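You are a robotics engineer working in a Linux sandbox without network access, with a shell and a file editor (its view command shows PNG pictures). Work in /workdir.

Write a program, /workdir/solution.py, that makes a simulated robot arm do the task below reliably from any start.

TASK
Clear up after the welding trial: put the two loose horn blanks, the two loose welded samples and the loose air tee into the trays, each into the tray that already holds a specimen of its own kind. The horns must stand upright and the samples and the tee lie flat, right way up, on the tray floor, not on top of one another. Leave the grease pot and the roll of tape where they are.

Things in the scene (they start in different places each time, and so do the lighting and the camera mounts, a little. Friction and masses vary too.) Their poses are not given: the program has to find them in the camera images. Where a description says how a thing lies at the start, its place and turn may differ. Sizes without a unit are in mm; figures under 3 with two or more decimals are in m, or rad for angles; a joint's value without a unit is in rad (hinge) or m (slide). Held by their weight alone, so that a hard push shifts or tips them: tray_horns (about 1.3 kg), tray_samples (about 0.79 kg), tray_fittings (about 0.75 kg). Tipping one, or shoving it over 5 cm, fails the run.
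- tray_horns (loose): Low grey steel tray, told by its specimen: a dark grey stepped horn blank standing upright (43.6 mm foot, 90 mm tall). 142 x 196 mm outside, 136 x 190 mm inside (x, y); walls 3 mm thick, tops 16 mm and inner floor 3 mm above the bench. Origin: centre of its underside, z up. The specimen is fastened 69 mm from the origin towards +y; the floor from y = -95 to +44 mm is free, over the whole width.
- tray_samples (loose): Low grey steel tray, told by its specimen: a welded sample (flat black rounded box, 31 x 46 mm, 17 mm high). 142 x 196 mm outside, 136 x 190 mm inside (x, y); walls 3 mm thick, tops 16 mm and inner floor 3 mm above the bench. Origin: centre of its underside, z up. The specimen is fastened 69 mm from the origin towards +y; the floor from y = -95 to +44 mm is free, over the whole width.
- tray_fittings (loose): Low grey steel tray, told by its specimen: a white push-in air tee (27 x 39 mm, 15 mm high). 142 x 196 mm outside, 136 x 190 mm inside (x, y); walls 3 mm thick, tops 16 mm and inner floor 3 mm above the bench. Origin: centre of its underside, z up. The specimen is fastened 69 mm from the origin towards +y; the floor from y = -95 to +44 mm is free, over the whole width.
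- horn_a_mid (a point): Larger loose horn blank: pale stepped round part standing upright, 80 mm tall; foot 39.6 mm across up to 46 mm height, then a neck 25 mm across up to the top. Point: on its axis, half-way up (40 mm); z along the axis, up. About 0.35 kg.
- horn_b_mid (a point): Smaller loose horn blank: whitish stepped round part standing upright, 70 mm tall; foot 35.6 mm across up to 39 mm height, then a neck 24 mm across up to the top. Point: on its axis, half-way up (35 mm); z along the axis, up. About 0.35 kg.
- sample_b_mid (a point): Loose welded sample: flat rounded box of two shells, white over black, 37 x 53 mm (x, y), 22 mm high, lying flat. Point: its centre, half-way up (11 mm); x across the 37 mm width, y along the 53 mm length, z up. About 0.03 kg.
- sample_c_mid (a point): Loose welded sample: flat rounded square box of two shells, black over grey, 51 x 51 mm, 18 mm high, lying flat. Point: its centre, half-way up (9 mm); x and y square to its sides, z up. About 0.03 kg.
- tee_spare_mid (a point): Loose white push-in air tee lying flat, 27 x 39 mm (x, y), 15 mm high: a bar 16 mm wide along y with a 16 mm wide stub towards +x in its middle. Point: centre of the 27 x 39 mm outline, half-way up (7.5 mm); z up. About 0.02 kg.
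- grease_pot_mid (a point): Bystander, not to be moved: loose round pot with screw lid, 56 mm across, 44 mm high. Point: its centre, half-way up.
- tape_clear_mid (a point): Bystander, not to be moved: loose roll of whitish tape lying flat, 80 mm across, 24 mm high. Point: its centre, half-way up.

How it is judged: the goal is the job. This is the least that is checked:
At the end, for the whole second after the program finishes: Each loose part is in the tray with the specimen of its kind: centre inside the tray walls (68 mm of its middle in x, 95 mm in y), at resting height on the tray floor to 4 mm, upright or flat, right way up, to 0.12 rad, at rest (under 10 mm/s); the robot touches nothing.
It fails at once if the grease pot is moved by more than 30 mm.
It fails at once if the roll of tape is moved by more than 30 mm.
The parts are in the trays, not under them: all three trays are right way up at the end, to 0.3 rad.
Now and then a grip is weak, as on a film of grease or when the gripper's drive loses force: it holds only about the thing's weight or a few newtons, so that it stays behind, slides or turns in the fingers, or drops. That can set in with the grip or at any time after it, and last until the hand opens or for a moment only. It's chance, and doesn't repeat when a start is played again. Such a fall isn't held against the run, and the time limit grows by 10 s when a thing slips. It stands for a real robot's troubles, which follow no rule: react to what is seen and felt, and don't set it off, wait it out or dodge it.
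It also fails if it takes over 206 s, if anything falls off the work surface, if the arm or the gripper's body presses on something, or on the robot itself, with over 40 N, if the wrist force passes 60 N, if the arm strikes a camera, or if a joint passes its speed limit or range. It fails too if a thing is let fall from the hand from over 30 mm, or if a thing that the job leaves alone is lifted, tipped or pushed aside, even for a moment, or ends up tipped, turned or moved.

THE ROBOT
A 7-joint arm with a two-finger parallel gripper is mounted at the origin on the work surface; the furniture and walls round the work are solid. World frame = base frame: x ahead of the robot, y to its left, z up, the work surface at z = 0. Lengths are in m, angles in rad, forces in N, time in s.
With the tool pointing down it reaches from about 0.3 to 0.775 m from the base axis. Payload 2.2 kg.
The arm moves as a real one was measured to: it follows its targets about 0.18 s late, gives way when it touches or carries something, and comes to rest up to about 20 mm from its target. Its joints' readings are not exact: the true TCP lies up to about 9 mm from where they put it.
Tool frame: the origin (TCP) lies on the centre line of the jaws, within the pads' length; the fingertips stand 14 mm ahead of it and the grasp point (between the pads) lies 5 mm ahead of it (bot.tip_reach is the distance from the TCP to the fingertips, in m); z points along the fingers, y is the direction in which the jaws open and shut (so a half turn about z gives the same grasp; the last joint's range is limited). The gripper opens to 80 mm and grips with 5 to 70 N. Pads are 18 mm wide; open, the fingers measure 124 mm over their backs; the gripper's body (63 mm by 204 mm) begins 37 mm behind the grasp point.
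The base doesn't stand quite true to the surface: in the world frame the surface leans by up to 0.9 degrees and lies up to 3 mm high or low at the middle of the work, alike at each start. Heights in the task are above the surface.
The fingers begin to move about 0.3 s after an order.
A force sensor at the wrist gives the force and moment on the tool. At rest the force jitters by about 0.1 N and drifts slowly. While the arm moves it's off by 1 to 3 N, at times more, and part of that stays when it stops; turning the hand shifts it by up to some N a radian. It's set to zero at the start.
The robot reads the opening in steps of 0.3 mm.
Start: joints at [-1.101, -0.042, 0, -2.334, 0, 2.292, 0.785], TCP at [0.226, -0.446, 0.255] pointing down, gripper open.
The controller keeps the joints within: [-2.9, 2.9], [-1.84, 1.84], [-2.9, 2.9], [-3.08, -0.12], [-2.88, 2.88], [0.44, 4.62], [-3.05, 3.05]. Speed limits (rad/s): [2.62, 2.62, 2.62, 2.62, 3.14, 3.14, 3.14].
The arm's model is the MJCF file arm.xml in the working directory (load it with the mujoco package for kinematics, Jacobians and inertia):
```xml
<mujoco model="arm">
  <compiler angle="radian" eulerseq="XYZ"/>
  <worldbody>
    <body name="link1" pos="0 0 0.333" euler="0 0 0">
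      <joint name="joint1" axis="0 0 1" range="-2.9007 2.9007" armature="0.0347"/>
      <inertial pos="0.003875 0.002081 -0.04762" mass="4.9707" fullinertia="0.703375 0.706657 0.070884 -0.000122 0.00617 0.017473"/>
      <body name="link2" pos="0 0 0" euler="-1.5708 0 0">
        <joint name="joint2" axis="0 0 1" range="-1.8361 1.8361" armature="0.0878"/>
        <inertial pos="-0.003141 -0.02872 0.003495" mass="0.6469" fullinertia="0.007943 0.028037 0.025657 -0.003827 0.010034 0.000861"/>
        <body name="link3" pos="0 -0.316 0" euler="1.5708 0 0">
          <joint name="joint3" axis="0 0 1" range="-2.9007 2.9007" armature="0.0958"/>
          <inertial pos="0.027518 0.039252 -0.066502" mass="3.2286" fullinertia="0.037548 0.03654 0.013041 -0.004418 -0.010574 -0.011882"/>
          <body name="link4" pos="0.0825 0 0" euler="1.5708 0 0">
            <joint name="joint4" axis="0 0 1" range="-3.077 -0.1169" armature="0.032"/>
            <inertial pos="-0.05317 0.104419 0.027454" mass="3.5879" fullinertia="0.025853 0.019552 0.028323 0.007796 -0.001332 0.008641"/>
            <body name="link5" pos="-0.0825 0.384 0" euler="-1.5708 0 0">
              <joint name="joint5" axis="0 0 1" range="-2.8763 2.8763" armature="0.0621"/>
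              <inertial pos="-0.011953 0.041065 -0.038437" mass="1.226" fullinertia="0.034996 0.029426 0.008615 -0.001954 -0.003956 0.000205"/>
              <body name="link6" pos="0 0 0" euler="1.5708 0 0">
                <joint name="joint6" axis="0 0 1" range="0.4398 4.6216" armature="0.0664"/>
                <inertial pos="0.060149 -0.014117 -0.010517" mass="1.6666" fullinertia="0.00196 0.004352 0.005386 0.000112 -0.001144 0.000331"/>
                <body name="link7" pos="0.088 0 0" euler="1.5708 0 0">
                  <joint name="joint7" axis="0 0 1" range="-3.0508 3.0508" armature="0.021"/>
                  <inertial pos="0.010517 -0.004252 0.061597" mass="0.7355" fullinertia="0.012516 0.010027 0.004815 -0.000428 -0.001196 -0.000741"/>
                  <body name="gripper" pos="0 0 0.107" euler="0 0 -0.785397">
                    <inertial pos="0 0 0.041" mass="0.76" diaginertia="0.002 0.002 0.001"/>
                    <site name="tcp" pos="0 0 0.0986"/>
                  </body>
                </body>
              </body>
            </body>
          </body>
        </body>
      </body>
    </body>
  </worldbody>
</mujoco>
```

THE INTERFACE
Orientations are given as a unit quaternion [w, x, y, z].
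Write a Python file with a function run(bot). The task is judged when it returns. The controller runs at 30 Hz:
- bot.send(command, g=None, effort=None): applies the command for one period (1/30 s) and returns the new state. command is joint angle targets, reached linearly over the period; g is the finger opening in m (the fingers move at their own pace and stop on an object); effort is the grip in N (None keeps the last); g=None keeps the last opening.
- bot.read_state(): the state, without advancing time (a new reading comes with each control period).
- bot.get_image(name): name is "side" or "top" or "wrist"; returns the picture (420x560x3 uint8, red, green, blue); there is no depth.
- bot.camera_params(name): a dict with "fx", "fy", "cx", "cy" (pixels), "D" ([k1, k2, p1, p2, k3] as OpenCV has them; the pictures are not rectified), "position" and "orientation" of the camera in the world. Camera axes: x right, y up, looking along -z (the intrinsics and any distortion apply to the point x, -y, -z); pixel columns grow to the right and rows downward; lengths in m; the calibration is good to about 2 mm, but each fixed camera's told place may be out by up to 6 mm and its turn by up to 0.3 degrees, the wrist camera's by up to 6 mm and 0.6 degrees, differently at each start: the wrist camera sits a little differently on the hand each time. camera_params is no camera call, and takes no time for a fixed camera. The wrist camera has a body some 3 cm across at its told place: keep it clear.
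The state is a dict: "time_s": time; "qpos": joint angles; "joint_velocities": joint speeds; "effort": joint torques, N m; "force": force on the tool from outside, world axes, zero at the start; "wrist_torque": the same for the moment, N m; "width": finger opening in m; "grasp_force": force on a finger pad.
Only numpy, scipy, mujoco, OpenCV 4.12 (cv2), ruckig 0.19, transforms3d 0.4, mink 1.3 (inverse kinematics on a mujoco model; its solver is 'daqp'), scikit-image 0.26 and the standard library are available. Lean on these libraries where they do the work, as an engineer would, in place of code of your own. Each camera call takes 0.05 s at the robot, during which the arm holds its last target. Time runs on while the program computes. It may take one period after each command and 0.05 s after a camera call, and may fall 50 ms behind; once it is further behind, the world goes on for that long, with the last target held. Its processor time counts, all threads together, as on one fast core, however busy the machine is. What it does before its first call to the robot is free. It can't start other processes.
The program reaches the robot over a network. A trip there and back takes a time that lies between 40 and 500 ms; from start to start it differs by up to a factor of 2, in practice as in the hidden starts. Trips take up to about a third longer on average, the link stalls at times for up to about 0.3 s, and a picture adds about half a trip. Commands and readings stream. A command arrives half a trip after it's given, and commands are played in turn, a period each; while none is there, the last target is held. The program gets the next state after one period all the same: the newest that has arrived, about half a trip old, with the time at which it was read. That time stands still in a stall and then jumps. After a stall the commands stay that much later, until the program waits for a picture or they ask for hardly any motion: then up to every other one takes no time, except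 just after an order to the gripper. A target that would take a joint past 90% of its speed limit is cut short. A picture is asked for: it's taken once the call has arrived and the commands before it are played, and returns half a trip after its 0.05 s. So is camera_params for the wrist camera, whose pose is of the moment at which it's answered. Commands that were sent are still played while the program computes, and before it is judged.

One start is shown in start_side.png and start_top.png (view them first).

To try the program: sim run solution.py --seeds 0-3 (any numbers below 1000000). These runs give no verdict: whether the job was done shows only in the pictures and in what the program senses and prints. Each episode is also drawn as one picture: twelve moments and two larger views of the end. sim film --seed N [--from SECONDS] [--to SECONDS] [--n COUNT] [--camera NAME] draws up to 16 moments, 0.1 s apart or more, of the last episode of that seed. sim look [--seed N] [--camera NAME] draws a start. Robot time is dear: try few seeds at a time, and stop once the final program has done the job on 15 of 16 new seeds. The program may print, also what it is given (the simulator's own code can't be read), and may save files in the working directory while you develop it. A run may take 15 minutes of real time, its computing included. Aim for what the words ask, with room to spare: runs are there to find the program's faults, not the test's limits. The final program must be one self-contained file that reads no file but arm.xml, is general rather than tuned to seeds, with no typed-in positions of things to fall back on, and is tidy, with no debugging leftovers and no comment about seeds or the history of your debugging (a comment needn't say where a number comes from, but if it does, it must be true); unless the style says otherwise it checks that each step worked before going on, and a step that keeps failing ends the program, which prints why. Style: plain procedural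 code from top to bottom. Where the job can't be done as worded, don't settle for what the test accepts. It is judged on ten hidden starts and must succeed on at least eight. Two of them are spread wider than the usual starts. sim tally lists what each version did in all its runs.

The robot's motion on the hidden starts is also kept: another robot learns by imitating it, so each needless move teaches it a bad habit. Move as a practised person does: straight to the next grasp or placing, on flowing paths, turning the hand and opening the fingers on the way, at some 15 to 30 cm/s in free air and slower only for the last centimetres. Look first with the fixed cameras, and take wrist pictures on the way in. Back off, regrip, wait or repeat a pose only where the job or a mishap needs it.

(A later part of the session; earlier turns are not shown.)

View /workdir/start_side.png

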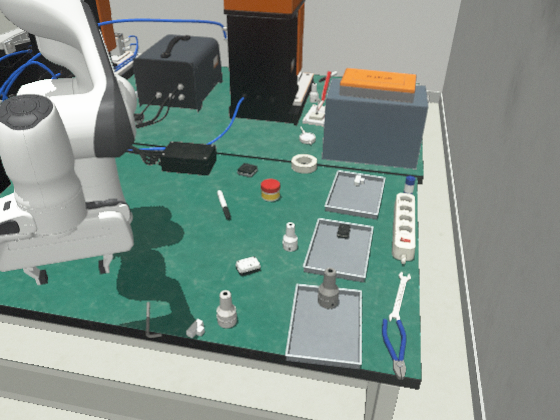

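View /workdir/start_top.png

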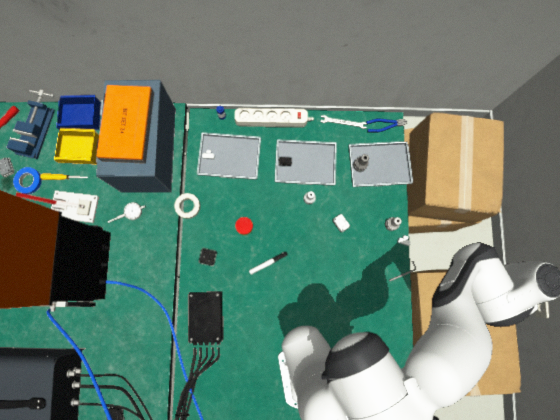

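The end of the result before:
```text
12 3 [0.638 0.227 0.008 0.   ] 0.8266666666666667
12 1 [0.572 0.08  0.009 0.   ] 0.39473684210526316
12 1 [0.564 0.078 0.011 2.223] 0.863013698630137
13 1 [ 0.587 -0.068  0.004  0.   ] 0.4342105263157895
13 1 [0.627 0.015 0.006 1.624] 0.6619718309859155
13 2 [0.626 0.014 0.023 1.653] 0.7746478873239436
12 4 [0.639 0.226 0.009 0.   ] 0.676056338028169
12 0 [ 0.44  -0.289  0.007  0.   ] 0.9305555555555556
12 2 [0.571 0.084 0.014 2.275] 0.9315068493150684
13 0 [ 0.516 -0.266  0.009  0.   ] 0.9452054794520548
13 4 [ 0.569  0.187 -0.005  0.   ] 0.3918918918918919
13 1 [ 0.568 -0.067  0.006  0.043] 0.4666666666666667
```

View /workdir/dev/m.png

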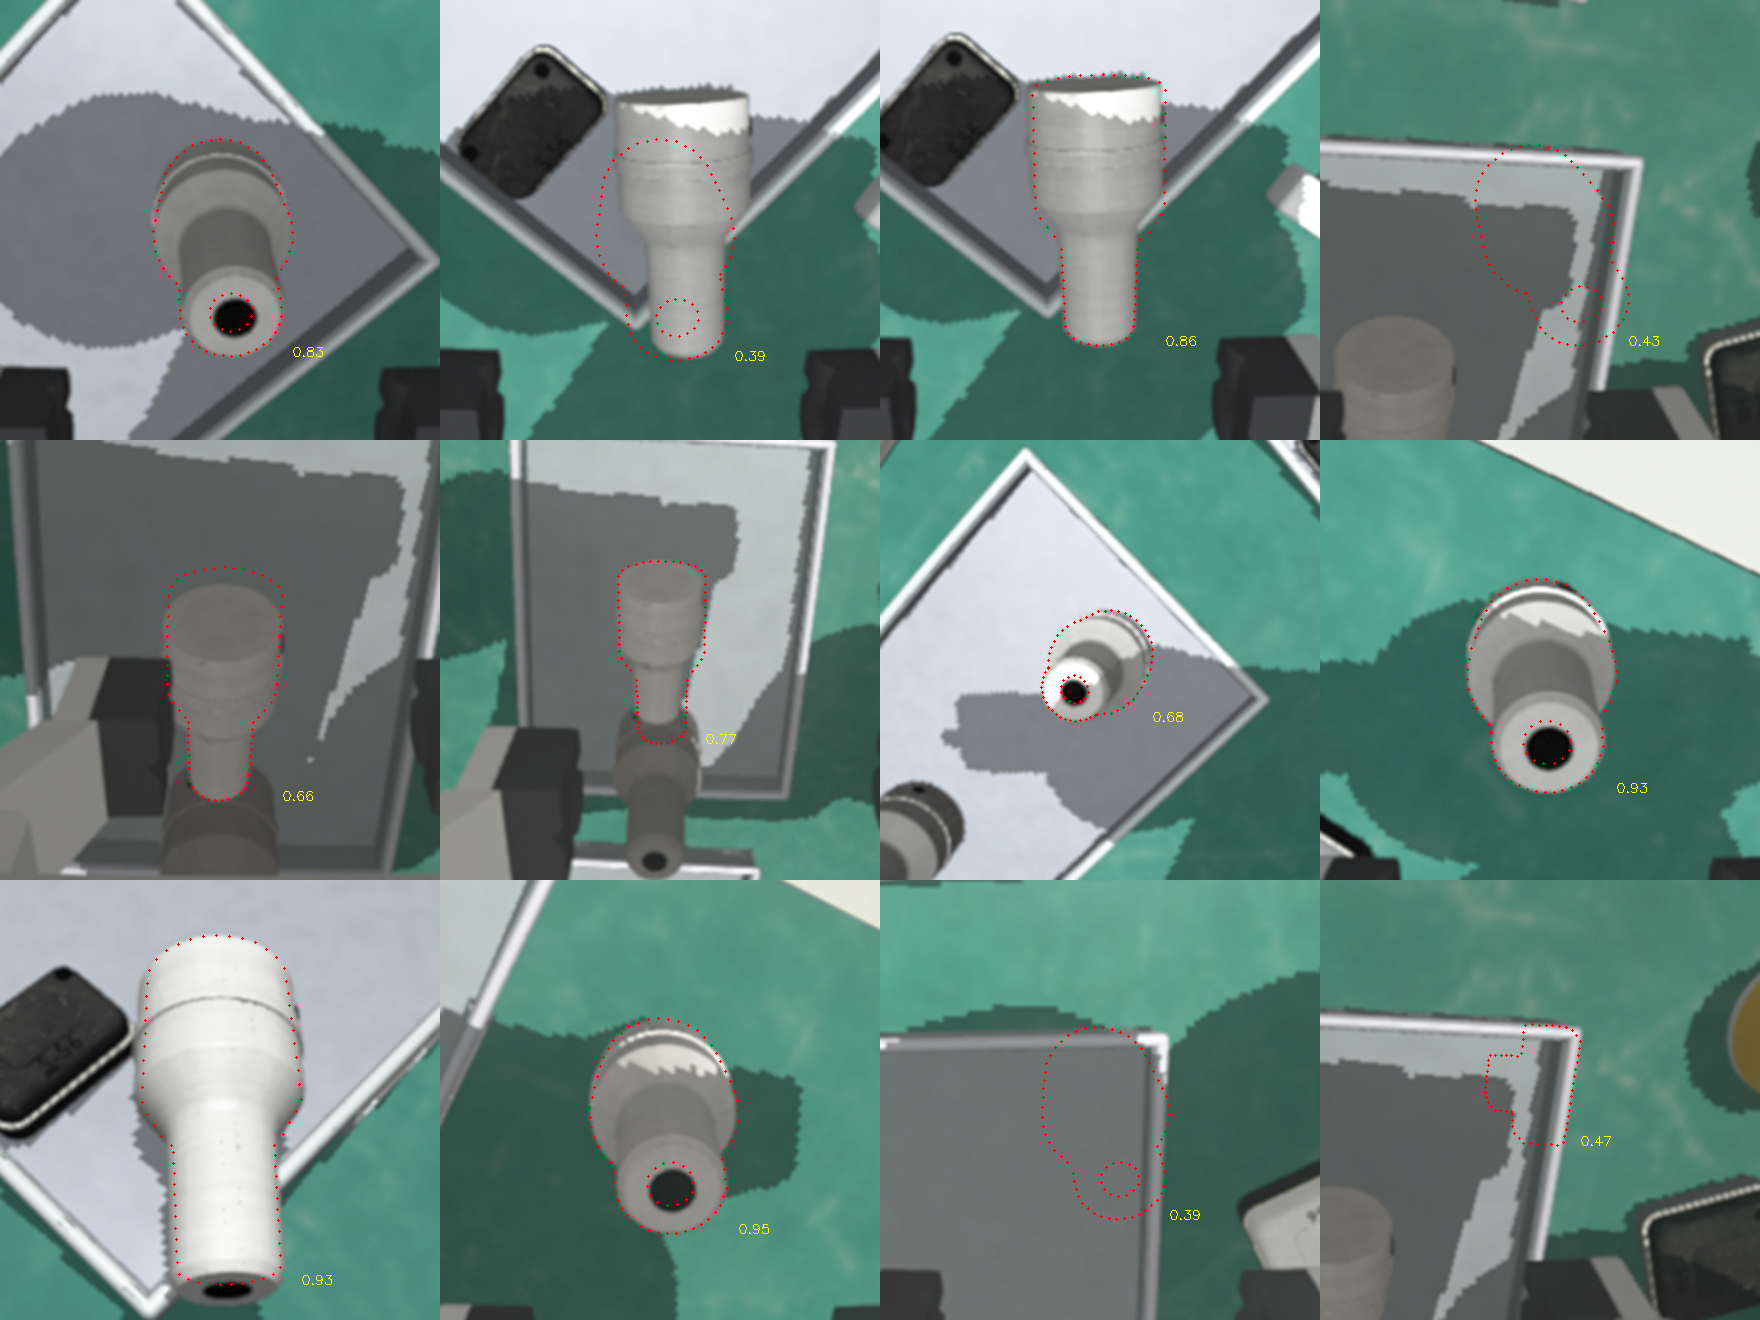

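```bash
cd /workdir; PYTHONPATH=dev python - <<'E'
from ed import *
rep('''def grip(yaw, span, depth, x=0.0, height=18.5, tilt=0.0):
    """A way to hold a part: the hand's pose on it as it lies and as it is set down, and the
    part's size across and along the pads."""''','''def grip(yaw, span, depth, x=0.0, height=18.5, tilt=0.0, lift=17):
    """A way to hold a part: the hand's pose on it as it lies and as it is set down, the part's
    size across and along the pads, and how far it is lifted straight up; from sizes in mm."""''')
rep("span=span * MM, depth=depth * MM)","span=span * MM, depth=depth * MM, lift=lift * MM)")
rep("height=shoulder + 19)","height=shoulder + 19, lift=30)")
rep("weight=3.4, lift=30 * MM, speed","weight=3.4, speed")
rep("weight=0.3, lift=17 * MM, speed","weight=0.3, speed")
rep("foot / 2 + 3.5, -np.pi / 4)","foot / 2 + 3.5, -np.pi / 4, lift=70)")
rep('''"grips": level, "slanted": slanted, "period": 2 * np.pi, "effort": 70, "lift": 70 * MM}''','''"grips": [slanted, *level], "period": 2 * np.pi, "effort": 70}''')
rep("(neck - 0.6, height))]","(neck - 0.4, height - 1.2), (neck - 3, height))]")
rep("def make_view(image, lens, position, rotation, blurs, faint=0.03):","def make_view(image, lens, position, rotation, tuning):")
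rep("edge_field(light, blur, faint)) for blur in blurs]","edge_field(light, blur, tuning.faint)) for blur in tuning.blurs]")
rep("mat_weight=1.0)","mat_weight=tuning.mat_weight)")
rep("*arm.mount, (2.5, 1.2), 0.012)","*arm.mount, WRIST_EDGES)")
rep('''fitting shapes to pictures

''','''fitting shapes to pictures

# Coarse and fine blur in pixels, the faintest step in brightness that counts, and the extra weight
# of an edge against the mat.
FIXED_EDGES = Record(blurs=(1.0, 0.7), faint=0.03, mat_weight=1.0)
WRIST_EDGES = Record(blurs=(2.5, 1.2), faint=0.012, mat_weight=0.2)

''')
between("def survey","def plane_terms",'''def fixed_view(bot, name):
    image, lens = bot.get_image(name), bot.camera_params(name)
    return make_view(image, lens, lens["position"], camera_axes(lens), FIXED_EDGES)


def survey(bot):
    top, side = fixed_view(bot, "top"), fixed_view(bot, "side")
    rectangles = find_trays(top)
    align_side_camera(side, rectangles)
    trays = name_trays(top, side, rectangles)
    bystanders = find_bystanders(top)
    return Record(views={"top": top, "side": side}, trays=trays, bystanders=bystanders,
                  parts=find_parts(top, side, trays, bystanders),
                  heights=[], bench=np.zeros(3), offsets=[], warp=np.zeros((3, 2)))


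''')
rep('''# ------------------------------------------------------------------ the arm
''','''def find_stray(bot, scene, part):
    """Find a part that has strayed, upright or toppled, by what has changed since the survey."""
    terms = plane_terms(part.pose[:2])
    views, changes = [], []
    for name, before in scene.views.items():
        view = fixed_view(bot, name)
        view.position = before.position + np.r_[terms @ scene.warp, terms @ scene.bench]
        difference = cv2.absdiff(*(cv2.GaussianBlur(image, None, 0.8) for image in (view.image, before.image)))
        change = (difference.max(2) > 14) & (view.mat < 0.5)
        if not part.measured:
            change = view.mat < 0.5
        for other in scene.parts:
            if other.done:
                change &= cv2.dilate(silhouette(view, other.kind.shape, other.pose), np.ones((5, 5), np.uint8)) == 0
        views.append(view)
        changes.append(change.astype(np.float32))

    def agreement(kind, pose):
        shares = []
        for view, change in zip(views, changes):
            mask = silhouette(view, kind.shape, pose)
            around = cv2.dilate(mask, np.ones((13, 13), np.uint8)) > mask
            shares.append(change[mask > 0].sum() / (mask.sum() + change[around].sum() + 1))
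        return np.mean(shares)

    changed = sum(bench_map(view, change, terms @ scene.bench + 15 * MM) for view, change in zip(views, changes))
    blobs = match(changed, KERNEL_RADIUS < 15 * MM, abs(KERNEL_RADIUS - 60 * MM) < GRID)
    blobs -= np.linalg.norm(BENCH - part.pose[:2], axis=-1) * (3 if part.measured else 30)
    fits = []
    for cell, kind in itertools.product(peaks(blobs, 4, 20 * MM), (KINDS[part.name], KINDS[part.name].toppled)):
        if kind:
            spot = np.r_[BENCH[cell], floor_height(scene, BENCH[cell]) + 2 * MM, 0]
            for yaw in all_yaws(kind, 0.26):
                pose, score = search(views, kind.shape, spot, 21 * MM, 3 * MM, [yaw], 4 * MM)
                fits.append((0.5 * score + agreement(kind, pose), kind, pose))
    _, kind, pose = max(fits, key=lambda fit: fit[0])
    pose, _ = refine(views, kind.shape, pose, [2 * MM, 2 * MM, 2 * MM, 0.15 * bool(kind.period)])
    print('  stray', kind is KINDS[part.name], pose.round(3), round(agreement(kind, pose), 2), round(tone_error(views[0], kind, pose), 2))
    if agreement(kind, pose) < 0.3:
        raise Stop(f"{part.name} is lost from sight")
    part.kind, part.pose = kind, np.r_[pose[:2], floor_height(scene, pose[:2]), pose[3]]


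# ------------------------------------------------------------------ the arm
''')
rep('''    return Record(bot=bot, state=state, pose=np.r_[position, np.arctan2(rotation[1, 0], rotation[0, 0]), 0],
                  stride''','''    home = np.r_[position, np.arctan2(rotation[1, 0], rotation[0, 0]), 0]
    return Record(bot=bot, state=state, pose=home, home=home,
                  stride''')
rep('''    return np.array(fingers + body + camera) * MM''','''    wrist = [[0, 115, 0, 50], [0, 220, 0, 120]]
    return np.array(fingers + body + camera + wrist) * MM''')
rep("np.ptp(poses[:, :2], axis=0) + 0.19).all(1)","np.ptp(poses[:, :2], axis=0) + extent).all(1)")
rep("    near = (np.abs(posts","    extent = 0.32 if poses[:, 4].any() else 0.18\n    near = (np.abs(posts")
between("def crossing","    return start + share",'''def crossing(start, goal, bow, speed):
    """The level part of a move, bowed sideways by the given share of its length, turning on the way."""
    change = goal - start
    length = max(np.hypot(*change[:2]) * (1 + 2.7 * bow ** 2), speed * (abs(change[3]) / 1.5 + abs(change[4]) / 0.9), MM)
    share = profile(length, speed, 0.8)[:, None] / length
''')
rep("end_speed=0.0, bows=(0.0,)):","end_speed=0.0, bows=(0.0,), speed=SPEED):")
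rep("crossing(start, goal, bow)\n","crossing(start, goal, bow, speed)\n")
rep("np.clip(glide, 0.04, 0.16)","np.clip(glide, 0.04, min(speed, 0.16))")
between("def within_yaw_range","# ------------------------------------------------------------------ picking",'''def within_reach(poses):
    """Wrap the yaws of hand poses into the range of the last joint; return which poses can be reached."""
    wrists = poses[:, :2] + 0.2 * np.sin(poses[:, 4:]) * np.c_[np.cos(poses[:, 3]), np.sin(poses[:, 3])]
    bearing, radius = np.arctan2(wrists[:, 1], wrists[:, 0]), np.hypot(*wrists.T)
    margin = 0.3 * np.abs(poses[:, 4])
    relative = (poses[:, 3] - bearing - YAW_RANGE[0]) % (2 * np.pi) + YAW_RANGE[0]
    poses[:, 3] = bearing + relative
    return (relative > YAW_RANGE[0] + margin) & (relative < YAW_RANGE[1] - margin) & (radius > 0.27) & (radius < REACH)


''')
between("def opening_for","def choose_place",'''def choose_grip(arm, scene, part):
    """The grip with the most room around the hand and the least turning. In a tight spot the
    fingers open less widely."""
    posts = obstacles(scene, part)
    options = []
    for hold, spare in itertools.product(part.kind.grips, (FINGER_ROOM, RELEASE_ROOM)):
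        pose, opening = hand_on(part.pose, hold)[None], min(hold.span + spare, 0.08)
        bars = hand_bars(opening)
        if within_reach(pose)[0] and clearance(pose, bars[2:], posts)[0] > MM:
            room = clearance(pose, bars, posts)[0]
            cost = 2 * MM * abs(pose[0, 3] - arm.pose[3]) + 0.1 * hold.span - min(room, 20 * MM)
            cost += 0.05 * (room < 4 * MM) + 0.02 * (spare < FINGER_ROOM) - 0.045 * bool(hold.hand[4])
            options.append((cost, Record(**vars(hold), pose=pose[0], opening=opening, room=room)))
    if not options:
        raise Stop(f"the hand cannot get at {part.name}")
    hold = min(options, key=lambda option: option[0])[1]
    print('  grip', part.name, np.round(hold.pose, 3), 'room', round(hold.room * 1e3, 1), round(hold.opening, 3))
    return hold


def choose_clearing(arm, scene, part, hold):
    """The hand's pose for laying a toppled horn where there is room to grip it at a slant."""
    spots = np.array([[r * np.cos(a), r * np.sin(a)] for r in (0.42, 0.45, 0.48, 0.51) for a in np.arange(-0.4, 0.6, 0.05)])
    to_trays = np.min([box_distance(to_local(tray, spots), TRAY_HALF) for tray in scene.trays.values()], 0)
    lying = [np.r_[xy, bench_height(scene, xy), yaw] for xy in spots[to_trays > 0] for yaw in np.arange(8) * np.pi / 4]
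    poses, slanted = (np.array([hand_on(pose, way) for pose in lying]) for way in (hold, part.kind.grips[0]))
    reachable = within_reach(poses) & within_reach(slanted)
    posts, bars = obstacles(scene, part), hand_bars(hold.opening)
    room = np.minimum(clearance(poses, np.vstack([bars, part_bars(part.kind, hold)]), posts), clearance(slanted, bars, posts))
    travel = np.linalg.norm(poses[:, :2] - arm.pose[:2], axis=1) + 0.05 * np.abs(np.c_[poses[:, 3] - arm.pose[3], slanted[:, 3] - poses[:, 3]]).sum(1)
    return poses[(0.04 * travel - np.minimum(room, 20 * MM) + ~reachable).argmin()]


''')
rep('''    reachable = within_yaw_range(poses)
    wrists = poses[:, :2] + 0.2 * np.sin(poses[:, 4:]) * np.c_[np.cos(poses[:, 3]), np.sin(poses[:, 3])]
    reachable &= np.hypot(*wrists.T) < REACH
''','''    reachable = within_reach(poses)
''')
between("def measure","def lies_in_its_tray",'''def measure(view, kind, guess, reach):
    """The pose of a part that lies within reach of the guess in a wrist picture, or None."""
    yaws = guess[3] + np.array([-0.25, 0, 0.25] if kind.period else [0])
    pose = fit_closely(view, kind, search([view], kind.shape, guess, reach, 1.5 * MM, yaws)[0])
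    print('  measured', np.round(pose, 4), np.round((pose - guess) * 1e3, 1), round(support(view, kind.shape, pose), 2))
    return pose if support(view, kind.shape, pose) > 0.64 else None


def approach(arm, scene, part):
    """Go to just above a part, turning the hand and setting the fingers on the way."""
    hold = choose_grip(arm, scene, part)
    bars, posts = hand_bars(hold.opening), obstacles(scene)
    pose = hold.pose - LOOK_RISE * np.r_[hand_rotation(hold.pose)[:, 2], 0, 0]
    pose[2] = max(pose[2], needed_height(pose[None], bars, posts)[0])
    path = plan(arm.pose, pose, bars, posts)
    clear = np.argmax(path[:, 2] > min(arm.pose[2] + 25 * MM, path[:, 2].max() - MM))
    risen = follow(arm, path[:clear])
    arm.opening = hold.opening
    if not (risen and follow(arm, path[clear:])):
        raise Stop(f"the hand bumped into something on its way to {part.name}")


def look(arm, scene, part, reach):
    """Measure a part with the wrist camera; return whether it is there."""
    view = wrist_view(arm)
    seen = measure(view, part.kind, part.pose, reach)
    if seen is None:
        return False
    if not part.measured:
        note_height(scene, seen[:2], seen[2], part.kind.height_error)
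    floor = floor_height(scene, seen[:2])
    if not part.measured or seen[2] < floor + 5 * MM:
        sight = seen[:3] - view.position
        seen[:3] += sight * (floor - seen[2]) / sight[2]
    if not part.measured:
        part.measured = True
        note_offset(scene, seen[:2], seen[:2] - part.pose[:2])
    part.pose = seen
    if part.name == "sample_b" and tone_error(view, part.kind, seen) > 0.45:
        raise Stop(f"{part.name} lies upside down")
    return True


def step_aside(arm, scene):
    """Go back to the start, where the arm is out of the fixed cameras' way."""
    if not follow(arm, plan(arm.pose, arm.home, hand_bars(arm.opening), obstacles(scene), lift=40 * MM)):
        raise Stop("the hand bumped into something while stepping aside")


''')
between("def grasp","    free = arm.state",'''def grasp(arm, scene, part, hold):
    """Come down on a part and close the fingers. Return whether they hold something of its size."""
    if abs(arm.state["width"] - hold.opening) > 3 * MM:
        arm.opening = hold.opening
        wait_for(arm, lambda state: abs(state["width"] - hold.opening) < 3 * MM, 1.5)
    goal = hold.pose
    path = plan(arm.pose, goal, hand_bars(arm.opening), obstacles(scene), drop=35 * MM,
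                speed=SPEED if hold.room > 3 * MM else 0.04)
''')
rep('''        ease_off(arm)
    if arrived or arm.pose[2] < goal[2] + 6 * MM:''','''        ease_off(arm)
        follow(arm, [arm.pose + [0, 0, rise, 0, 0] for rise in (0.5 * MM, MM, 1.5 * MM)])
    if arrived or arm.pose[2] - arm.bot.tip_reach < part.pose[2] + part.kind.posts[:, 3].max() - 3 * MM < arm.pose[2] + 5 * MM:''')
rep("open_fingers(arm, opening_for(hold))","open_fingers(arm, hold.opening)")
rep('''        return slipped(arm) or arm.state["force"][2] > hanging + TOUCH
''','''        early = tcp(arm)[2] > goal[2] + 4 * MM
        return slipped(arm) or arm.state["force"][2] > hanging + TOUCH * (2 if early else 1)
''')
rep("part.kind.lift, 15 * MM, CREEP, (0.0, -0.12, 0.12, -0.25, 0.25))","hold.lift, 15 * MM, CREEP, (0.0, -0.12, 0.12, -0.25, 0.25), part.kind.speed)")
rep("    goal = choose_place(arm, scene, part, hold)\n","""    stays_toppled = part.kind is not KINDS[part.name] and not hold.hand[4]
    goal = (choose_clearing if stays_toppled else choose_place)(arm, scene, part, hold)
""")
rep('''    part.kind, part.pose = KINDS[part.name], np.r_[xy, floor_height(scene, xy), yaw]
''','''    as_found = part.kind is KINDS[part.name]
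    part.kind, part.pose = part.kind if stays_toppled else KINDS[part.name], np.r_[xy, floor_height(scene, xy), yaw]
''')
rep("if hold.setting[4] or abs(state","if not as_found or abs(state")
between("def put_away","def run",'''def put_away(arm, scene, part):
    strayed = False
    for _ in range(MAX_TRIES):
        approach(arm, scene, part)
        # A part that the fixed cameras have just found again is there, even if it is too faint for the wrist camera.
        if not look(arm, scene, part, 12 * MM if strayed else 30 * MM) and not strayed:
            print(f"{part.name} is not where it should be; looking with the fixed cameras")
            step_aside(arm, scene)
            find_stray(arm.bot, scene, part)
            strayed = part.measured = True
            continue
        strayed = False
        if lies_in_its_tray(scene, part):
            return
        hold = choose_grip(arm, scene, part)
        if grasp(arm, scene, part, hold) and place(arm, scene, part, hold):
            return
        print(f"{part.name} may not be in its place; looking again")
    raise Stop(f"{part.name} is still not in its tray after {MAX_TRIES} tries")


''')
rep("MAX_TRIES = 6","MAX_TRIES = 8")
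save()
E
cat > dev/t4.py <<'E'
# replay survey and close-ups of all logged runs
import sys; sys.path[:0]=['.','dev']
from show import *; import solution as S, io, contextlib
class B:
    def __init__(s,L): s.L=L
    def get_image(s,n): return s.L['fixed'][n][0][0]
    def camera_params(s,n): return s.L['fixed'][n][0][1]
lsa=S.linear_sum_assignment; marg=[]
def spy(c):
    i,j=lsa(c); b=c[i,j].sum(); m=9
    for a,e in zip(i,j):
        d=c.copy(); d[a,e]=99; m=min(m,d[lsa(d)].sum()-b)
    marg.append(round(m,2)); return i,j
S.linear_sum_assignment=spy
rf=S.refine; sc=[]
def spyr(v,sh,p,sp): r=rf(v,sh,p,sp); sc.append((sh is TRAY_SHAPE and v[0].position[2]>1.2,len(v),r[1])); return r
S.refine=spyr
Z={n:[] for n in KINDS}
for f in sorted(glob.glob('data/run_*'))[int(sys.argv[1]):]:
    L=pickle.load(open(f,'rb')); marg.clear(); sc.clear(); s=survey(B(L)); o=L['scene0']
    line=[f[9:12],marg[:],'tray',round(min(x[2] for x in sc if x[0]),2),'part',round(min(x[2] for x in sc if x[1]==2),2),'d',round(max([abs(s.trays[n]-o.trays[n])[:2].max() for n in s.trays]+[abs(a.pose-b.pose)[:2].max() for a,b in zip(s.parts,o.parts)])*1e3,1)]
    seen=set()
    for i,n,g,r in L['meas']:
        if not n or n[0] in seen or r is None: continue
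        seen.add(n[0]); v=make_view(*L['shots'][i][:4],WRIST_EDGES)
        with contextlib.redirect_stdout(io.StringIO()): p=measure(v,KINDS[n[0]],g,.03)
        if p is None: line.append('NONE'); continue
        line.append(round(support(v,KINDS[n[0]].shape,p),2)); Z[n[0]].append([p[2]-plane_terms(p[:2])@L['scene'].bench,np.hypot(*(p-r)[:2])] if hasattr(L['scene'],'bench') else [0,0])
    print(*line)
for n in Z: z=np.array(Z[n])*1e3; print(n,z.mean(0),z.std(0),abs(z).max(0))
E
OMP_NUM_THREADS=1 python dev/t4.py 1; sed -i 's/a.bot.hold=r\[0\]/a.bot.hold=r/; s/lambda v,k,g:g.copy()/lambda v,k,g,r:g.copy()/; s/^class Bot:/class Bot:\n    tip_reach=.0136/' dev/fake.py; OMP_NUM_THREADS=1 python dev/fake.py 0 2 | grep -v -e placed -e grasped
```

```text
001 [np.float64(0.85), np.float64(0.41)] tray 0.85 part 0.74 d 2.1 1.0 0.97 1.0 1.0 1.0
002 [np.float64(0.93), np.float64(0.41)] tray 0.73 part 0.9 d 4.1 1.0 1.0 1.0 1.0 0.98
003 [np.float64(1.29), np.float64(0.39)] tray 0.73 part 0.8 d 1.4 1.0 0.96 1.0 1.0 1.0
004 [np.float64(1.19), np.float64(0.19)] tray 0.85 part 0.67 d 2.0 0.97 0.97 1.0 1.0 1.0
005 [np.float64(0.95), np.float64(0.32)] tray 0.79 part 0.84 d 6.4 1.0 1.0 1.0 1.0 1.0
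006 [np.float64(1.07), np.float64(0.44)] tray 0.72 part 0.78 d 1.4 0.93 0.97 1.0 1.0 1.0
007 [np.float64(1.38), np.float64(0.43)] tray 0.81 part 0.89 d 1.1 0.99 0.99 1.0 1.0 1.0
008 [np.float64(1.28), np.float64(0.46)] tray 0.79 part 0.85 d 1.0 1.0 1.0 1.0 1.0 1.0
009 [np.float64(1.16), np.float64(0.46)] tray 0.77 part 0.88 d 6.8 0.95 1.0 0.98 1.0 1.0
010 [np.float64(0.91), np.float64(0.17)] tray 0.72 part 0.66 d 3.5 0.96 1.0 1.0 1.0 1.0
011 [np.float64(1.13), np.float64(0.34)] tray 0.75 part 0.78 d 6.9 0.99 0.96 1.0 1.0 1.0
012 [np.float64(1.21), np.float64(0.47)] tray 0.81 part 0.85 d 1.5 0.97
013 [np.float64(1.19), np.float64(0.46)] tray 0.74 part 0.89 d 1.1 0.9
horn_a [-1.428  1.336] [2.572 1.709] [7.459 5.273]
horn_b [0.834 0.573] [1.117 0.568] [2.331 2.291]
sample_b [-3.101  1.273] [2.263 1.034] [5.929 3.316]
sample_c [-1.274  0.586] [0.645 0.308] [2.305 1.016]
tee [-0.663  0.389] [0.819 0.196] [2.096 0.745]
  grip horn_a [ 0.467  0.048  0.065 -1.178  0.   ] room 63.7 0.049
  grip horn_a [ 0.467  0.048  0.065 -1.178  0.   ] room 63.7 0.049
  place [ 0.603  0.238  0.068 -0.898  0.   ] [-0.    -0.058] room 17.2
  grip horn_b [ 0.461  0.192  0.058 -0.785  0.   ] room 36.7 0.047
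  grip horn_b [ 0.461  0.192  0.058 -0.785  0.   ] room 36.7 0.047
  place [ 0.61   0.298  0.06  -1.683  0.   ] [0.    0.002] room 15.3
  grip sample_c [ 0.497 -0.096  0.019 -1.346  0.   ] room 23.3 0.077
  grip sample_c [ 0.497 -0.096  0.019 -1.346  0.   ] room 23.3 0.077
  place [ 0.652 -0.048  0.021 -1.53   0.   ] [-0.    -0.054] room 12.8
  grip tee [ 0.446 -0.262  0.019 -0.871  0.   ] room 28.4 0.053
  grip tee [ 0.446 -0.262  0.019 -0.871  0.   ] room 28.4 0.053
  place [ 0.637 -0.264  0.022 -0.109  0.   ] [ 0.    -0.026] room 25.5
  grip sample_b [ 0.344 -0.277  0.019 -0.184  0.   ] room 1000.0 0.063
  grip sample_b [ 0.344 -0.277  0.019 -0.184  0.   ] room 1000.0 0.063
  place [ 0.649  0.016  0.021 -1.53   0.   ] [-0.    0.01] room 9.5
All five parts are in their trays.
T 26.433333333333806 cpu 0.8980571489999999 vmax 0.27446487314287055 qd [0.67 1.32 0.21 1.44 0.2  0.96 1.47]
  grip horn_a [ 0.493 -0.277  0.065 -1.178  0.   ] room 34.7 0.049
  grip horn_a [ 0.493 -0.277  0.065 -1.178  0.   ] room 34.7 0.049
  place [ 0.625 -0.294  0.068 -0.875  0.   ] [-0.    -0.058] room 17.2
  grip horn_b [ 0.396  0.388  0.058 -0.785  0.   ] room 20.1 0.047
  grip horn_b [ 0.396  0.388  0.058 -0.785  0.   ] room 20.1 0.047
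  place [ 0.631 -0.235  0.061 -1.66   0.   ] [0.    0.002] room 15.3
  grip sample_b [ 0.421 -0.23   0.018 -1.496  0.   ] room 34.8 0.063
  grip sample_b [ 0.421 -0.23   0.018 -1.496  0.   ] room 34.8 0.063
  place [ 0.559 -0.028  0.021 -1.662  0.   ] [ 0.    -0.054] room 14.5
  grip tee [ 0.441  0.025  0.018 -1.117  0.   ] room 6.7 0.065
  grip tee [ 0.441  0.025  0.018 -1.117  0.   ] room 6.7 0.065
  place [ 0.648  0.239  0.021 -1.636  0.   ] [-0.    -0.026] room 18.6
  grip sample_c [ 0.358  0.28   0.019 -1.384  0.   ] room 53.0 0.077
  grip sample_c [ 0.358  0.28   0.019 -1.384  0.   ] room 53.0 0.077
  place [ 0.565  0.036  0.021 -1.662  0.   ] [0.   0.01] room 10.5
All five parts are in their trays.
T 28.766666666667255 cpu 0.8988690200000002 vmax 0.2829202180671366 qd [0.54 1.24 0.21 1.35 0.21 0.95 1.11]
```

```bash
cd /workdir; PYTHONPATH=dev python - <<'E'
from ed import *
between("def refine","def support",'''def refine(views, shape, pose, spans):
    """Fine fit on ever smaller lattices; the spans say how far x, y, z and yaw may move at first.
    Changes of height run along the first view's line of sight."""
    sight = pose[:3] - views[0].position
    moves = lattice(spans, 5)
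    moves[:, :2] += np.outer(moves[:, 2], sight[:2] / sight[2])
    for scale, shrink in ((0, 1), (1, 0.5), (1, 0.25), (1, 0.12)):
        pose, score = best_move(views, shape, pose, moves * shrink, scale)
    return pose, score


''')
rep("if score < 0.6:","if score < 0.45:"); rep("if score < 0.55:","if score < 0.35:")
save()
E
cat > dev/t5.py <<'E'
import sys; sys.path[:0]=['.','dev']
from show import *; import solution as S
from scipy.optimize import minimize
Dt={n:[] for n in KINDS}
for f in sorted(glob.glob('data/run_*'))[1:12]:
    L=pickle.load(open(f,'rb')); seen=set()
    for i,n,g,r in L['meas']:
        if n[0] in seen: continue
        seen.add(n[0]); v=make_view(*L['shots'][i][:4],WRIST_EDGES); z=plane_terms(r[:2])@L['scene'].bench; p=r.copy(); si=p[:3]-v.position; p[:3]+=si*(z-p[2])/si[2]; Dt[n[0]].append((v,g,p))
def stats(n,sh):
    k=Record(**vars(KINDS[n])|{'shape':sh}); E=[]
    for v,g,p in Dt[n]:
        q=fit_closely(v,k,search([v],sh,g,.03,.0015,[p[3]])[0]); dz=q[2]-p[2]; si=q[:3]-v.position; q[:3]-=si*dz/si[2]; E.append([dz,np.hypot(*(q-p)[:2]),support(v,sh,q)/1e3])
    E=np.array(E)*1e3; print(n,'mean',E.mean(0),'sd',E.std(0),'max',abs(E).max(0))
for w in (.2,1):
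    for n in KINDS:
        for v,_,_ in Dt[n]: v.mat_weight=w
        stats(n,KINDS[n].shape)
def hn(f,h): return lambda x:[lathe((f-x[0],0),(f-x[0],x[7]),(f+x[6],x[7]+1),(f+x[6],x[1]),(f-9,x[1]+7)),lathe((x[2],x[1]+7),(x[3],h-1.2),(x[3]-x[4],h)),lathe((x[5],h))]
for n,f,x0 in [('horn_a',hn(39.6,80),[1,37,24.5,22.9,2.6,9.5,0,20]),('horn_b',hn(35.6,70),[1,30,22.2,20.6,2.6,8.6,0,18]),('sample_b',lambda x:[block(37+x[2],53+x[2],22+x[3],x[0],x[1])],[6.5,3,0,0]),('sample_c',lambda x:[block(51+x[2],51+x[2],18+x[3],x[0],x[1])],[7,3,0,0])]:
    for v,_,_ in Dt[n]: v.mat_weight=.5
    x=x0=np.array(x0,float); P=[p for _,_,p in Dt[n]]; V=[v for v,_,_ in Dt[n]]
    for it in range(3):
        P=[refine([v],f(x),p,[.001,.001,0,0])[0] for v,p in zip(V,P)]
        o=minimize(lambda x:-np.mean([best_move([v],f(x),p,lattice([3e-4,3e-4,0,0],5),1)[1] for v,p in zip(V,P)])+5e-4*((x-x0)**2).sum(),x,method='Nelder-Mead',options=dict(initial_simplex=np.vstack([x,x+np.eye(len(x))*.8]),maxfev=250)); x=o.x
    print(x,o.fun); stats(n,f(x))
E
OMP_NUM_THREADS=1 python dev/t5.py
```

```text
horn_a mean [-0.127  0.547  0.982] sd [1.035 0.187 0.013] max [2.284 0.931 1.   ]
horn_b mean [1.239 0.413 0.981] sd [0.599 0.131 0.016] max [2.345 0.691 1.   ]
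sample_b mean [-2.656  0.388  1.   ] sd [2.456 0.48  0.   ] max [5.903 1.516 1.   ]
sample_c mean [-1.486  0.289  1.   ] sd [1.097 0.128 0.   ] max [4.512 0.531 1.   ]
tee mean [-0.616  0.071  0.997] sd [0.794 0.035 0.006] max [2.1   0.128 1.   ]
horn_a mean [0.549 0.377 0.98 ] sd [0.849 0.117 0.021] max [2.005 0.671 1.   ]
horn_b mean [1.877 0.32  0.985] sd [0.581 0.124 0.015] max [2.9  0.64 1.  ]
sample_b mean [0.173 0.648 1.   ] sd [0.987 0.366 0.   ] max [2.073 1.149 1.   ]
sample_c mean [-1.583  0.355  1.   ] sd [0.751 0.142 0.   ] max [2.637 0.586 1.   ]
tee mean [0.08  0.068 0.999] sd [0.916 0.059 0.005] max [2.09  0.212 1.   ]
[-0.176 32.623 25.106 22.371  3.034  8.996  1.199 20.02 ] -0.812465533514788
horn_a mean [-0.036  0.926  1.   ] sd [0.966 0.099 0.   ] max [2.119 1.028 1.   ]
[-0.318 27.312 24.277 20.199  2.736  7.983  1.64  17.644] -0.8725361851258618
horn_b mean [0.067 0.967 0.999] sd [0.467 0.097 0.004] max [0.922 1.141 1.   ]
[ 7.188  2.325 -0.406 -0.095] -0.9973334011998676
sample_b mean [0.06  0.853 1.   ] sd [1.026 0.485 0.   ] max [1.713 1.424 1.   ]
[ 7.665  2.97  -0.375  0.022] -0.9296326045758186
sample_c mean [-0.101  0.371  1.   ] sd [0.619 0.148 0.   ] max [0.957 0.555 1.   ]
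```

```bash
cd /workdir; PYTHONPATH=dev python - <<'E'
from ed import *
between("    shape = [lathe((foot - 1","    posts = np.array([[0, 0, foot",'''    shape = [lathe((foot, 0), (foot + 1.4, shoulder / 2), (foot + 1.4, shoulder - 12.5), (foot - 9, shoulder - 5.5)),
             lathe((neck + 2.4, shoulder - 5.5), (neck - 0.8, height - 1.2), (neck - 3.7, height))]
''')
rep("0.41 * neck","0.385 * neck")
rep("block(37, 53, 22, 6.5, 3)], (37, 53, 22), np.pi, 0.95, 3 * MM","block(36.6, 52.6, 22, 7.2, 2.3)], (37, 53, 22), np.pi, 0.95")
rep("block(51, 51, 18, 7, 3)], (51, 51, 18), np.pi / 2, 0.4, 4 * MM","block(50.6, 50.6, 18, 7.6, 3)], (51, 51, 18), np.pi / 2, 0.4")
rep("0.95, 2 * MM, x=","0.95, x="); rep("0.35, 4 * MM)","0.35)"); rep("tone, height_error, x=0.0","tone, x=0.0"); rep("height_error=height_error, ",""); rep(", height_error=1.5 * MM","")
rep("seen[2], part.kind.height_error)","seen[2])"); rep("floor - TRAY_FLOOR, 2 * MM)","floor - TRAY_FLOOR)")
rep("xy, z, error):","xy, z):"); rep("z] / error)","z] / PLANE_NOISE)"); rep("/ (2 * MM))\n    before","/ PLANE_NOISE)\n    before")
rep("KERNEL = np.stack","PLANE_NOISE = 2 * MM\nKERNEL = np.stack")
rep("/ error, held","/ noise, held")
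rep("mat_weight=0.2","mat_weight=0.5")
save()
E
sed -i 's/S.measure=/S.measure=/' dev/fake.py; OMP_NUM_THREADS=1 python dev/t4.py 1 | tail -5; python dev/t3.py 2>/dev/null; python dev/wrap.py dev/inject.py && sim run dev/logged.py --seeds 12-14 > dev/out.txt; grep -v  -e '  place \[' dev/out.txt | uniq | cut -c1-140
```

```text
horn_a [-0.289  0.86 ] [0.818 0.223] [2.131 1.154]
horn_b [0.764 0.915] [0.458 0.121] [1.63 1.15]
sample_b [-0.211  1.483] [0.977 0.938] [1.793 2.431]
sample_c [-0.003  1.114] [0.621 0.371] [0.804 1.583]
tee [-0.295  0.22 ] [0.766 0.113] [1.656 0.426]
seed 12: ran (93.16 s, 1.76 s of it while the program computed)
  peaks (forces smoothed over 0.04 s; joint_speed as a share of its limit): {'wrist_N': 11.06, 'joint_speed': 0.87}
  printed:
      grip horn_a [ 0.435 -0.279  0.065 -1.178  0.   ] room 60.7 0.049
      measured [ 0.4401 -0.2891  0.0097  0.    ] [ 5.  -9.9  9.7  0. ] 1.0
      grip horn_a [ 0.44  -0.289  0.074 -1.178  0.   ] room 61.2 0.049
      grasped err [-0.   0.8 -0.9] w 0.023328 50 [-0.3  0.1  0. ] 4.675
      inject horn_a 0.205
      placed False [-34.2 -90.9  49.2] w 0.0014 [0.3 0.  0.5] 7.7833 [ 0.0087 -0.0004 -0.0025]
    horn_a may not be in its place; looking again
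      grip horn_a [ 0.61   0.132  0.073 -0.914  0.   ] room 30.7 0.049
      measured [ 0.6407  0.1504  0.0134 -6.0195] [31.  18.4  5.1  0. ] 0.28
    horn_a is not where it should be; looking with the fixed cameras
      stray False [0.557 0.091 0.017 2.434] 0.72 0.15
      grip horn_a [ 0.541  0.105  0.035 -0.708 -0.785] room -6.8 0.051
      measured [0.5544 0.0805 0.0064 2.0789] [  -3.1  -10.2   -5.  -354.8] 0.38
      grip horn_a [ 0.541  0.105  0.035 -0.708 -0.785] room -6.8 0.051
      grasped err [ 2.9  7.4 -0.8] w 0.025344000000000002 59 [-2.4  1.8  1.8] 19.5667
      placed True [ 1.2 -1.3 -8.3] w 0.0242 [-1.8 -0.8  3.5] 23.2583 [ 0.0087 -0.0004 -0.0025]
    horn_a may not be in its place; looking again
      grip horn_a [ 0.645  0.222  0.076 -0.858  0.   ] room 38.1 0.049
      measured [ 0.6438  0.2309  0.0088 -0.8581] [-1.4  9.3 -2.3  0. ] 0.8
      grip horn_b [ 0.432  0.247  0.066 -0.785  0.   ] room 54.4 0.047
      measured [0.4365 0.2535 0.0075 0.    ] [ 4.3  6.  -0.6  0. ] 1.0
      grip horn_b [ 0.437  0.253  0.066 -0.785  0.   ] room 54.4 0.047
      grasped err [-0.3  0.9 -1.3] w 0.020736 50 [ 0.6  0.  -1.2] 29.0583
      inject horn_b 0.262
      placed False [-137.9  -19.9   42.7] w 0.0006 [-0.6 -0.4 -0.3] 30.5833 [ 0.0084 -0.0003 -0.0034]
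    horn_b may not be in its place; looking again
      grip horn_b [ 0.514  0.269  0.065 -1.488  0.   ] room 20.8 0.047
      measured [ 0.491   0.2471  0.0082 -6.5933] [-23.4 -21.4   0.7   0. ] 0.24
    horn_b is not where it should be; looking with the fixed cameras
      stray True [0.461 0.264 0.009 0.   ] 0.87 0.01
      grip horn_b [ 0.461  0.264  0.066 -1.178  0.   ] room 46.1 0.047
      measured [0.4602 0.2642 0.006  0.    ] [-0.8  0.6 -1.5  0. ] 0.99
      grip horn_b [ 0.46   0.264  0.066 -1.178  0.   ] room 46.1 0.047
      grasped err [-0.8  1.2 -1.6] w 0.021024 50 [-1.  -0.1  0.4] 42.1
      placed True [-1.6  1.5 -0.9] w 0.0207 [-3.9 -0.9  9. ] 44.15 [ 0.0084 -0.0003 -0.0034]
      grip tee [0.493 0.028 0.027 0.05  0.   ] room 32.2 0.053
      measured [0.4938 0.0284 0.0061 4.7542] [ 0.6  0.8 -2.4 -7.8] 1.0
      grip tee [0.495 0.028 0.026 0.042 0.   ] room 32.2 0.053
      grasped err [ 0.8 -1.3 -0.8] w 0.027072000000000002 25 [ 0.  -0.   0.2] 48.7667
      inject tee 0.266
      placed False [-52.1 116.1  38.9] w 0.0049 [0.7 0.5 0.1] 50.4417 [ 0.008   0.001  -0.0027]
    tee may not be in its place; looking again
      grip tee [ 0.577 -0.141  0.03   0.015  0.   ] room -8.8 0.053
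      measured [ 0.575  -0.1454  0.0102 -1.5952] [ -2.4  -4.7  -1.2 -39.3] 0.52
    tee is not where it should be; looking with the fixed cameras
      stray True [ 0.521 -0.058  0.017  4.596] 0.61 0.0
      grip tee [ 0.521 -0.058  0.027 -0.116  0.   ] room 6.2 0.053
      measured [ 0.5218 -0.0568  0.0117  4.5501] [  0.8   1.1   3.5 -45.9] 0.67
      grip tee [ 0.52  -0.057  0.027 -0.162  0.   ] room 5.6 0.053
      grasped err [ 0.4 -0.3 -1. ] w 0.027360000000000002 24 [-0.3  0.   0.3] 59.55
      placed True [ 0.4  0.  -1.4] w 0.0274 [-1.2  0.8  4.5] 61.725 [ 0.008   0.001  -0.0027]
      grip sample_b [ 0.484 -0.173  0.027 -0.279  0.   ] room 28.1 0.079
      measured [ 0.4846 -0.1726  0.0071  2.8595] [ 0.3  0.5 -1.1 -3.5] 1.0
      grip sample_b [ 0.485 -0.173  0.026 -0.282  0.   ] room 28.5 0.079
      grasped err [ 0.5  0.7 -0.8] w 0.052992000000000004 25 [ 0.  -0.1  0. ] 65.625
      inject sample_b 0.135
      placed False [-66.4 -65.6  36.7] w 0.0049 [-0.1  0.2  0.2] 67.475 [ 0.0077  0.0008 -0.0018]
    sample_b may not be in its place; looking again
      grip sample_b [ 0.544 -0.114  0.026 -0.933  0.   ] room -7.7 0.079
      measured [ 0.5595 -0.1089  0.0093 -4.3953] [  15.5    4.8    1.4 -321.1] 0.92
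      grip sample_b [ 0.559 -0.108  0.026 -1.254  0.   ] room -1.8 0.079
      grasped err [7.6 4.  8.6] w 0.055584 26 [1.1 1.5 5.8] 71.85
      placed True [0.9 2.2 7.5] w 0.0553 [-2.3  0.8  7. ] 73.6583 [ 0.0077  0.0008 -0.0018]
      grip sample_c [ 0.436 -0.092  0.026 -0.959  0.   ] room 34.7 0.077
      measured [ 0.4369 -0.093   0.0072  0.595 ] [  1.3  -1.3  -0.6 -17. ] 1.0
      grip sample_c [ 0.437 -0.093  0.026 -0.976  0.   ] room 34.6 0.077
      grasped err [ 0.5  0.7 -0.6] w 0.050976 25 [-0.1  0.1  0.2] 77.775
      inject sample_c 0.207
      placed False [-83.9 -49.7  46.4] w 0.0055 [ 1.4  1.6 -0.5] 79.2833 [ 0.0075  0.0002 -0.0016]
    sample_c may not be in its place; looking again
      grip sample_c [ 0.531 -0.038  0.026 -1.337  0.   ] room -9.1 0.077
      measured [ 0.5568 -0.0599  0.0095 -0.1086] [  25.4  -21.8    1.9 -342. ] 0.6
    sample_c is not where it should be; looking with the fixed cameras
      stray True [ 0.475 -0.066  0.005  0.354] 0.84 0.05
      grip sample_c [ 0.475 -0.066  0.026  0.354  0.   ] room 34.2 0.077
      measured [ 0.4766 -0.0661  0.0078  0.3125] [  1.1   0.    0.2 -41.3] 1.0
      grip sample_c [ 0.476 -0.066  0.026  0.312  0.   ] room 34.2 0.077
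      grasped err [ 0.7  0.5 -0.5] w 0.050976 25 [-0.1 -0.2  0.1] 88.075
      placed True [0.1 0.9 0.1] w 0.051 [-2.5  1.   7. ] 90.2333 [ 0.0075  0.0002 -0.0016]
    All five parts are in their trays.
    /workdir/data/run_016_2188783.pkl
seed 13: ran (25.95 s, 0.92 s of it while the program computed)
  peaks (forces smoothed over 0.04 s; joint_speed as a share of its limit): {'wrist_N': 5.62, 'joint_speed': 0.34}
  printed:
      grip horn_a [ 0.487  0.175  0.065 -1.178  0.   ] room 39.9 0.049
      measured [0.4898 0.1721 0.0068 0.    ] [ 3.1 -3.2  6.8  0. ] 1.0
      grip horn_a [ 0.49   0.172  0.072 -1.178  0.   ] room 39.9 0.049
      grasped err [-0.4  0.6 -1.4] w 0.02304 50 [-0.3  0.   0.5] 5.8667
      inject horn_a 0.093
      placed False [-152.4  -27.4   -0.4] w 0.0006 [-0.3  0.2  1.1] 6.5917 [ 0.0064 -0.      0.0011]
    horn_a may not be in its place; looking again
      grip horn_a [ 0.493  0.174  0.072 -1.179  0.   ] room 42.3 0.049
      measured [ 0.4948  0.1711  0.0098 -6.2841] [ 2.3 -2.8  3.2  0. ] 1.0
      grip horn_a [ 0.494  0.172  0.072 -1.179  0.   ] room 41.1 0.049
      grasped err [-0.   0.6 -1.3] w 0.022752 50 [-0.   0.3  2.3] 9.625
      placed True [ 0.5  1.1 -0.9] w 0.0228 [-1.   0.1  1.7] 11.8 [ 0.0064 -0.      0.0011]
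      grip horn_b [ 0.354  0.355  0.065 -0.785  0.   ] room 46.7 0.047
      measured [0.3543 0.3566 0.0084 0.    ] [0.6 1.9 1.5 0. ] 1.0
      grip horn_b [ 0.354  0.357  0.066 -0.785  0.   ] room 46.4 0.047
      grasped err [ 0.1  0.2 -1.4] w 0.0216 48 [0.3 0.2 0.5] 16.3917
      inject horn_b 0.128
      placed False [-25.5  10.4  36.9] w 0.0058 [ 1.2  0.1 -0.3] 18.6167 [ 0.0064 -0.0012  0.004 ]
    horn_b may not be in its place; looking again
      grip horn_b [ 0.622  0.272  0.068 -1.54   0.   ] room 9.6 0.047
      measured [ 0.6178  0.2972  0.0234 -7.0373] [-4.6 24.9 13.1  0. ] 0.4
    horn_b is not where it should be; looking with the fixed cameras
      stray False [ 0.663  0.281  0.008 -0.085] 0.53 0.18
    Stopped: the hand cannot get at horn_b
    /workdir/data/run_015_2379374.pkl
seed 14: ran (31.07 s, 1.21 s of it while the program computed)
  peaks (forces smoothed over 0.04 s; joint_speed as a share of its limit): {'wrist_N': 5.71, 'joint_speed': 0.29}
  printed:
      grip horn_a [ 0.509 -0.254  0.065 -1.178  0.   ] room 35.0 0.049
      measured [ 0.5151 -0.2653  0.0088  0.    ] [  5.7 -11.    8.8   0. ] 1.0
      grip horn_a [ 0.515 -0.265  0.074 -1.178  0.   ] room 35.1 0.049
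      grasped err [-0.   0.9 -1.3] w 0.02304 50 [ 0.2  0.1 -2.1] 4.9667
      inject horn_a 0.287
      placed False [ -71.9 -147.5   41.7] w 0.002 [-0.4  0.4 -0.7] 6.2917 [ 0.008   0.0001 -0.0021]
    horn_a may not be in its place; looking again
      grip horn_a [ 0.553 -0.196  0.073 -1.281  0.   ] room 34.9 0.049
      measured [ 0.5588 -0.1652  0.0103 -6.386 ] [ 6.3 30.4  1.9  0. ] 0.27
    horn_a is not where it should be; looking with the fixed cameras
      stray True [ 0.525 -0.244  0.006  0.   ] 0.88 0.09
      grip horn_a [ 0.525 -0.244  0.074 -1.178  0.   ] room 35.0 0.049
      measured [ 0.5266 -0.2444  0.0087  0.    ] [ 1.2 -0.9  0.2  0. ] 1.0
      grip horn_a [ 0.527 -0.244  0.074 -1.178  0.   ] room 35.0 0.049
      grasped err [ 0.   1.  -1.5] w 0.02304 50 [-0.6 -0.1  1.3] 14.725
      placed True [-0.9  2.2 -0.9] w 0.023 [-1.6 -0.1  0.4] 17.2833 [ 0.008   0.0001 -0.0021]
      grip horn_b [ 0.398  0.188  0.066 -1.571  0.   ] room 31.0 0.047
      measured [0.4025 0.1913 0.006  0.    ] [ 4.9  3.7 -2.1  0. ] 1.0
      grip horn_b [ 0.402  0.191  0.064 -1.571  0.   ] room 30.6 0.047
      grasped err [-0.2  0.4 -1. ] w 0.021024 50 [ 0.3  0.1 -1.2] 22.2417
      inject horn_b 0.115
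      placed False [-8.9  4.4 30.6] w 0.0043 [ 0.5  0.2 -0.4] 24.4667 [ 0.0075  0.0026 -0.0045]
    horn_b may not be in its place; looking again
      grip horn_b [ 0.614  0.018  0.069 -1.499  0.   ] room 16.0 0.047
      measured [ 0.6302  0.0464  0.0107 -6.211 ] [16.5 28.5  0.   0. ] 0.37
    horn_b is not where it should be; looking with the fixed cameras
      stray False [0.644 0.044 0.007 0.01 ] 0.61 0.19
    Stopped: the hand cannot get at horn_b
    /workdir/data/run_014_2138838.pkl
seed 12 drawn, picture: /workdir/pics/film_28_12.png
seed 13 drawn, picture: /workdir/pics/film_28_13.png
seed 14 drawn, picture: /workdir/pics/film_28_14.png
3 run
```

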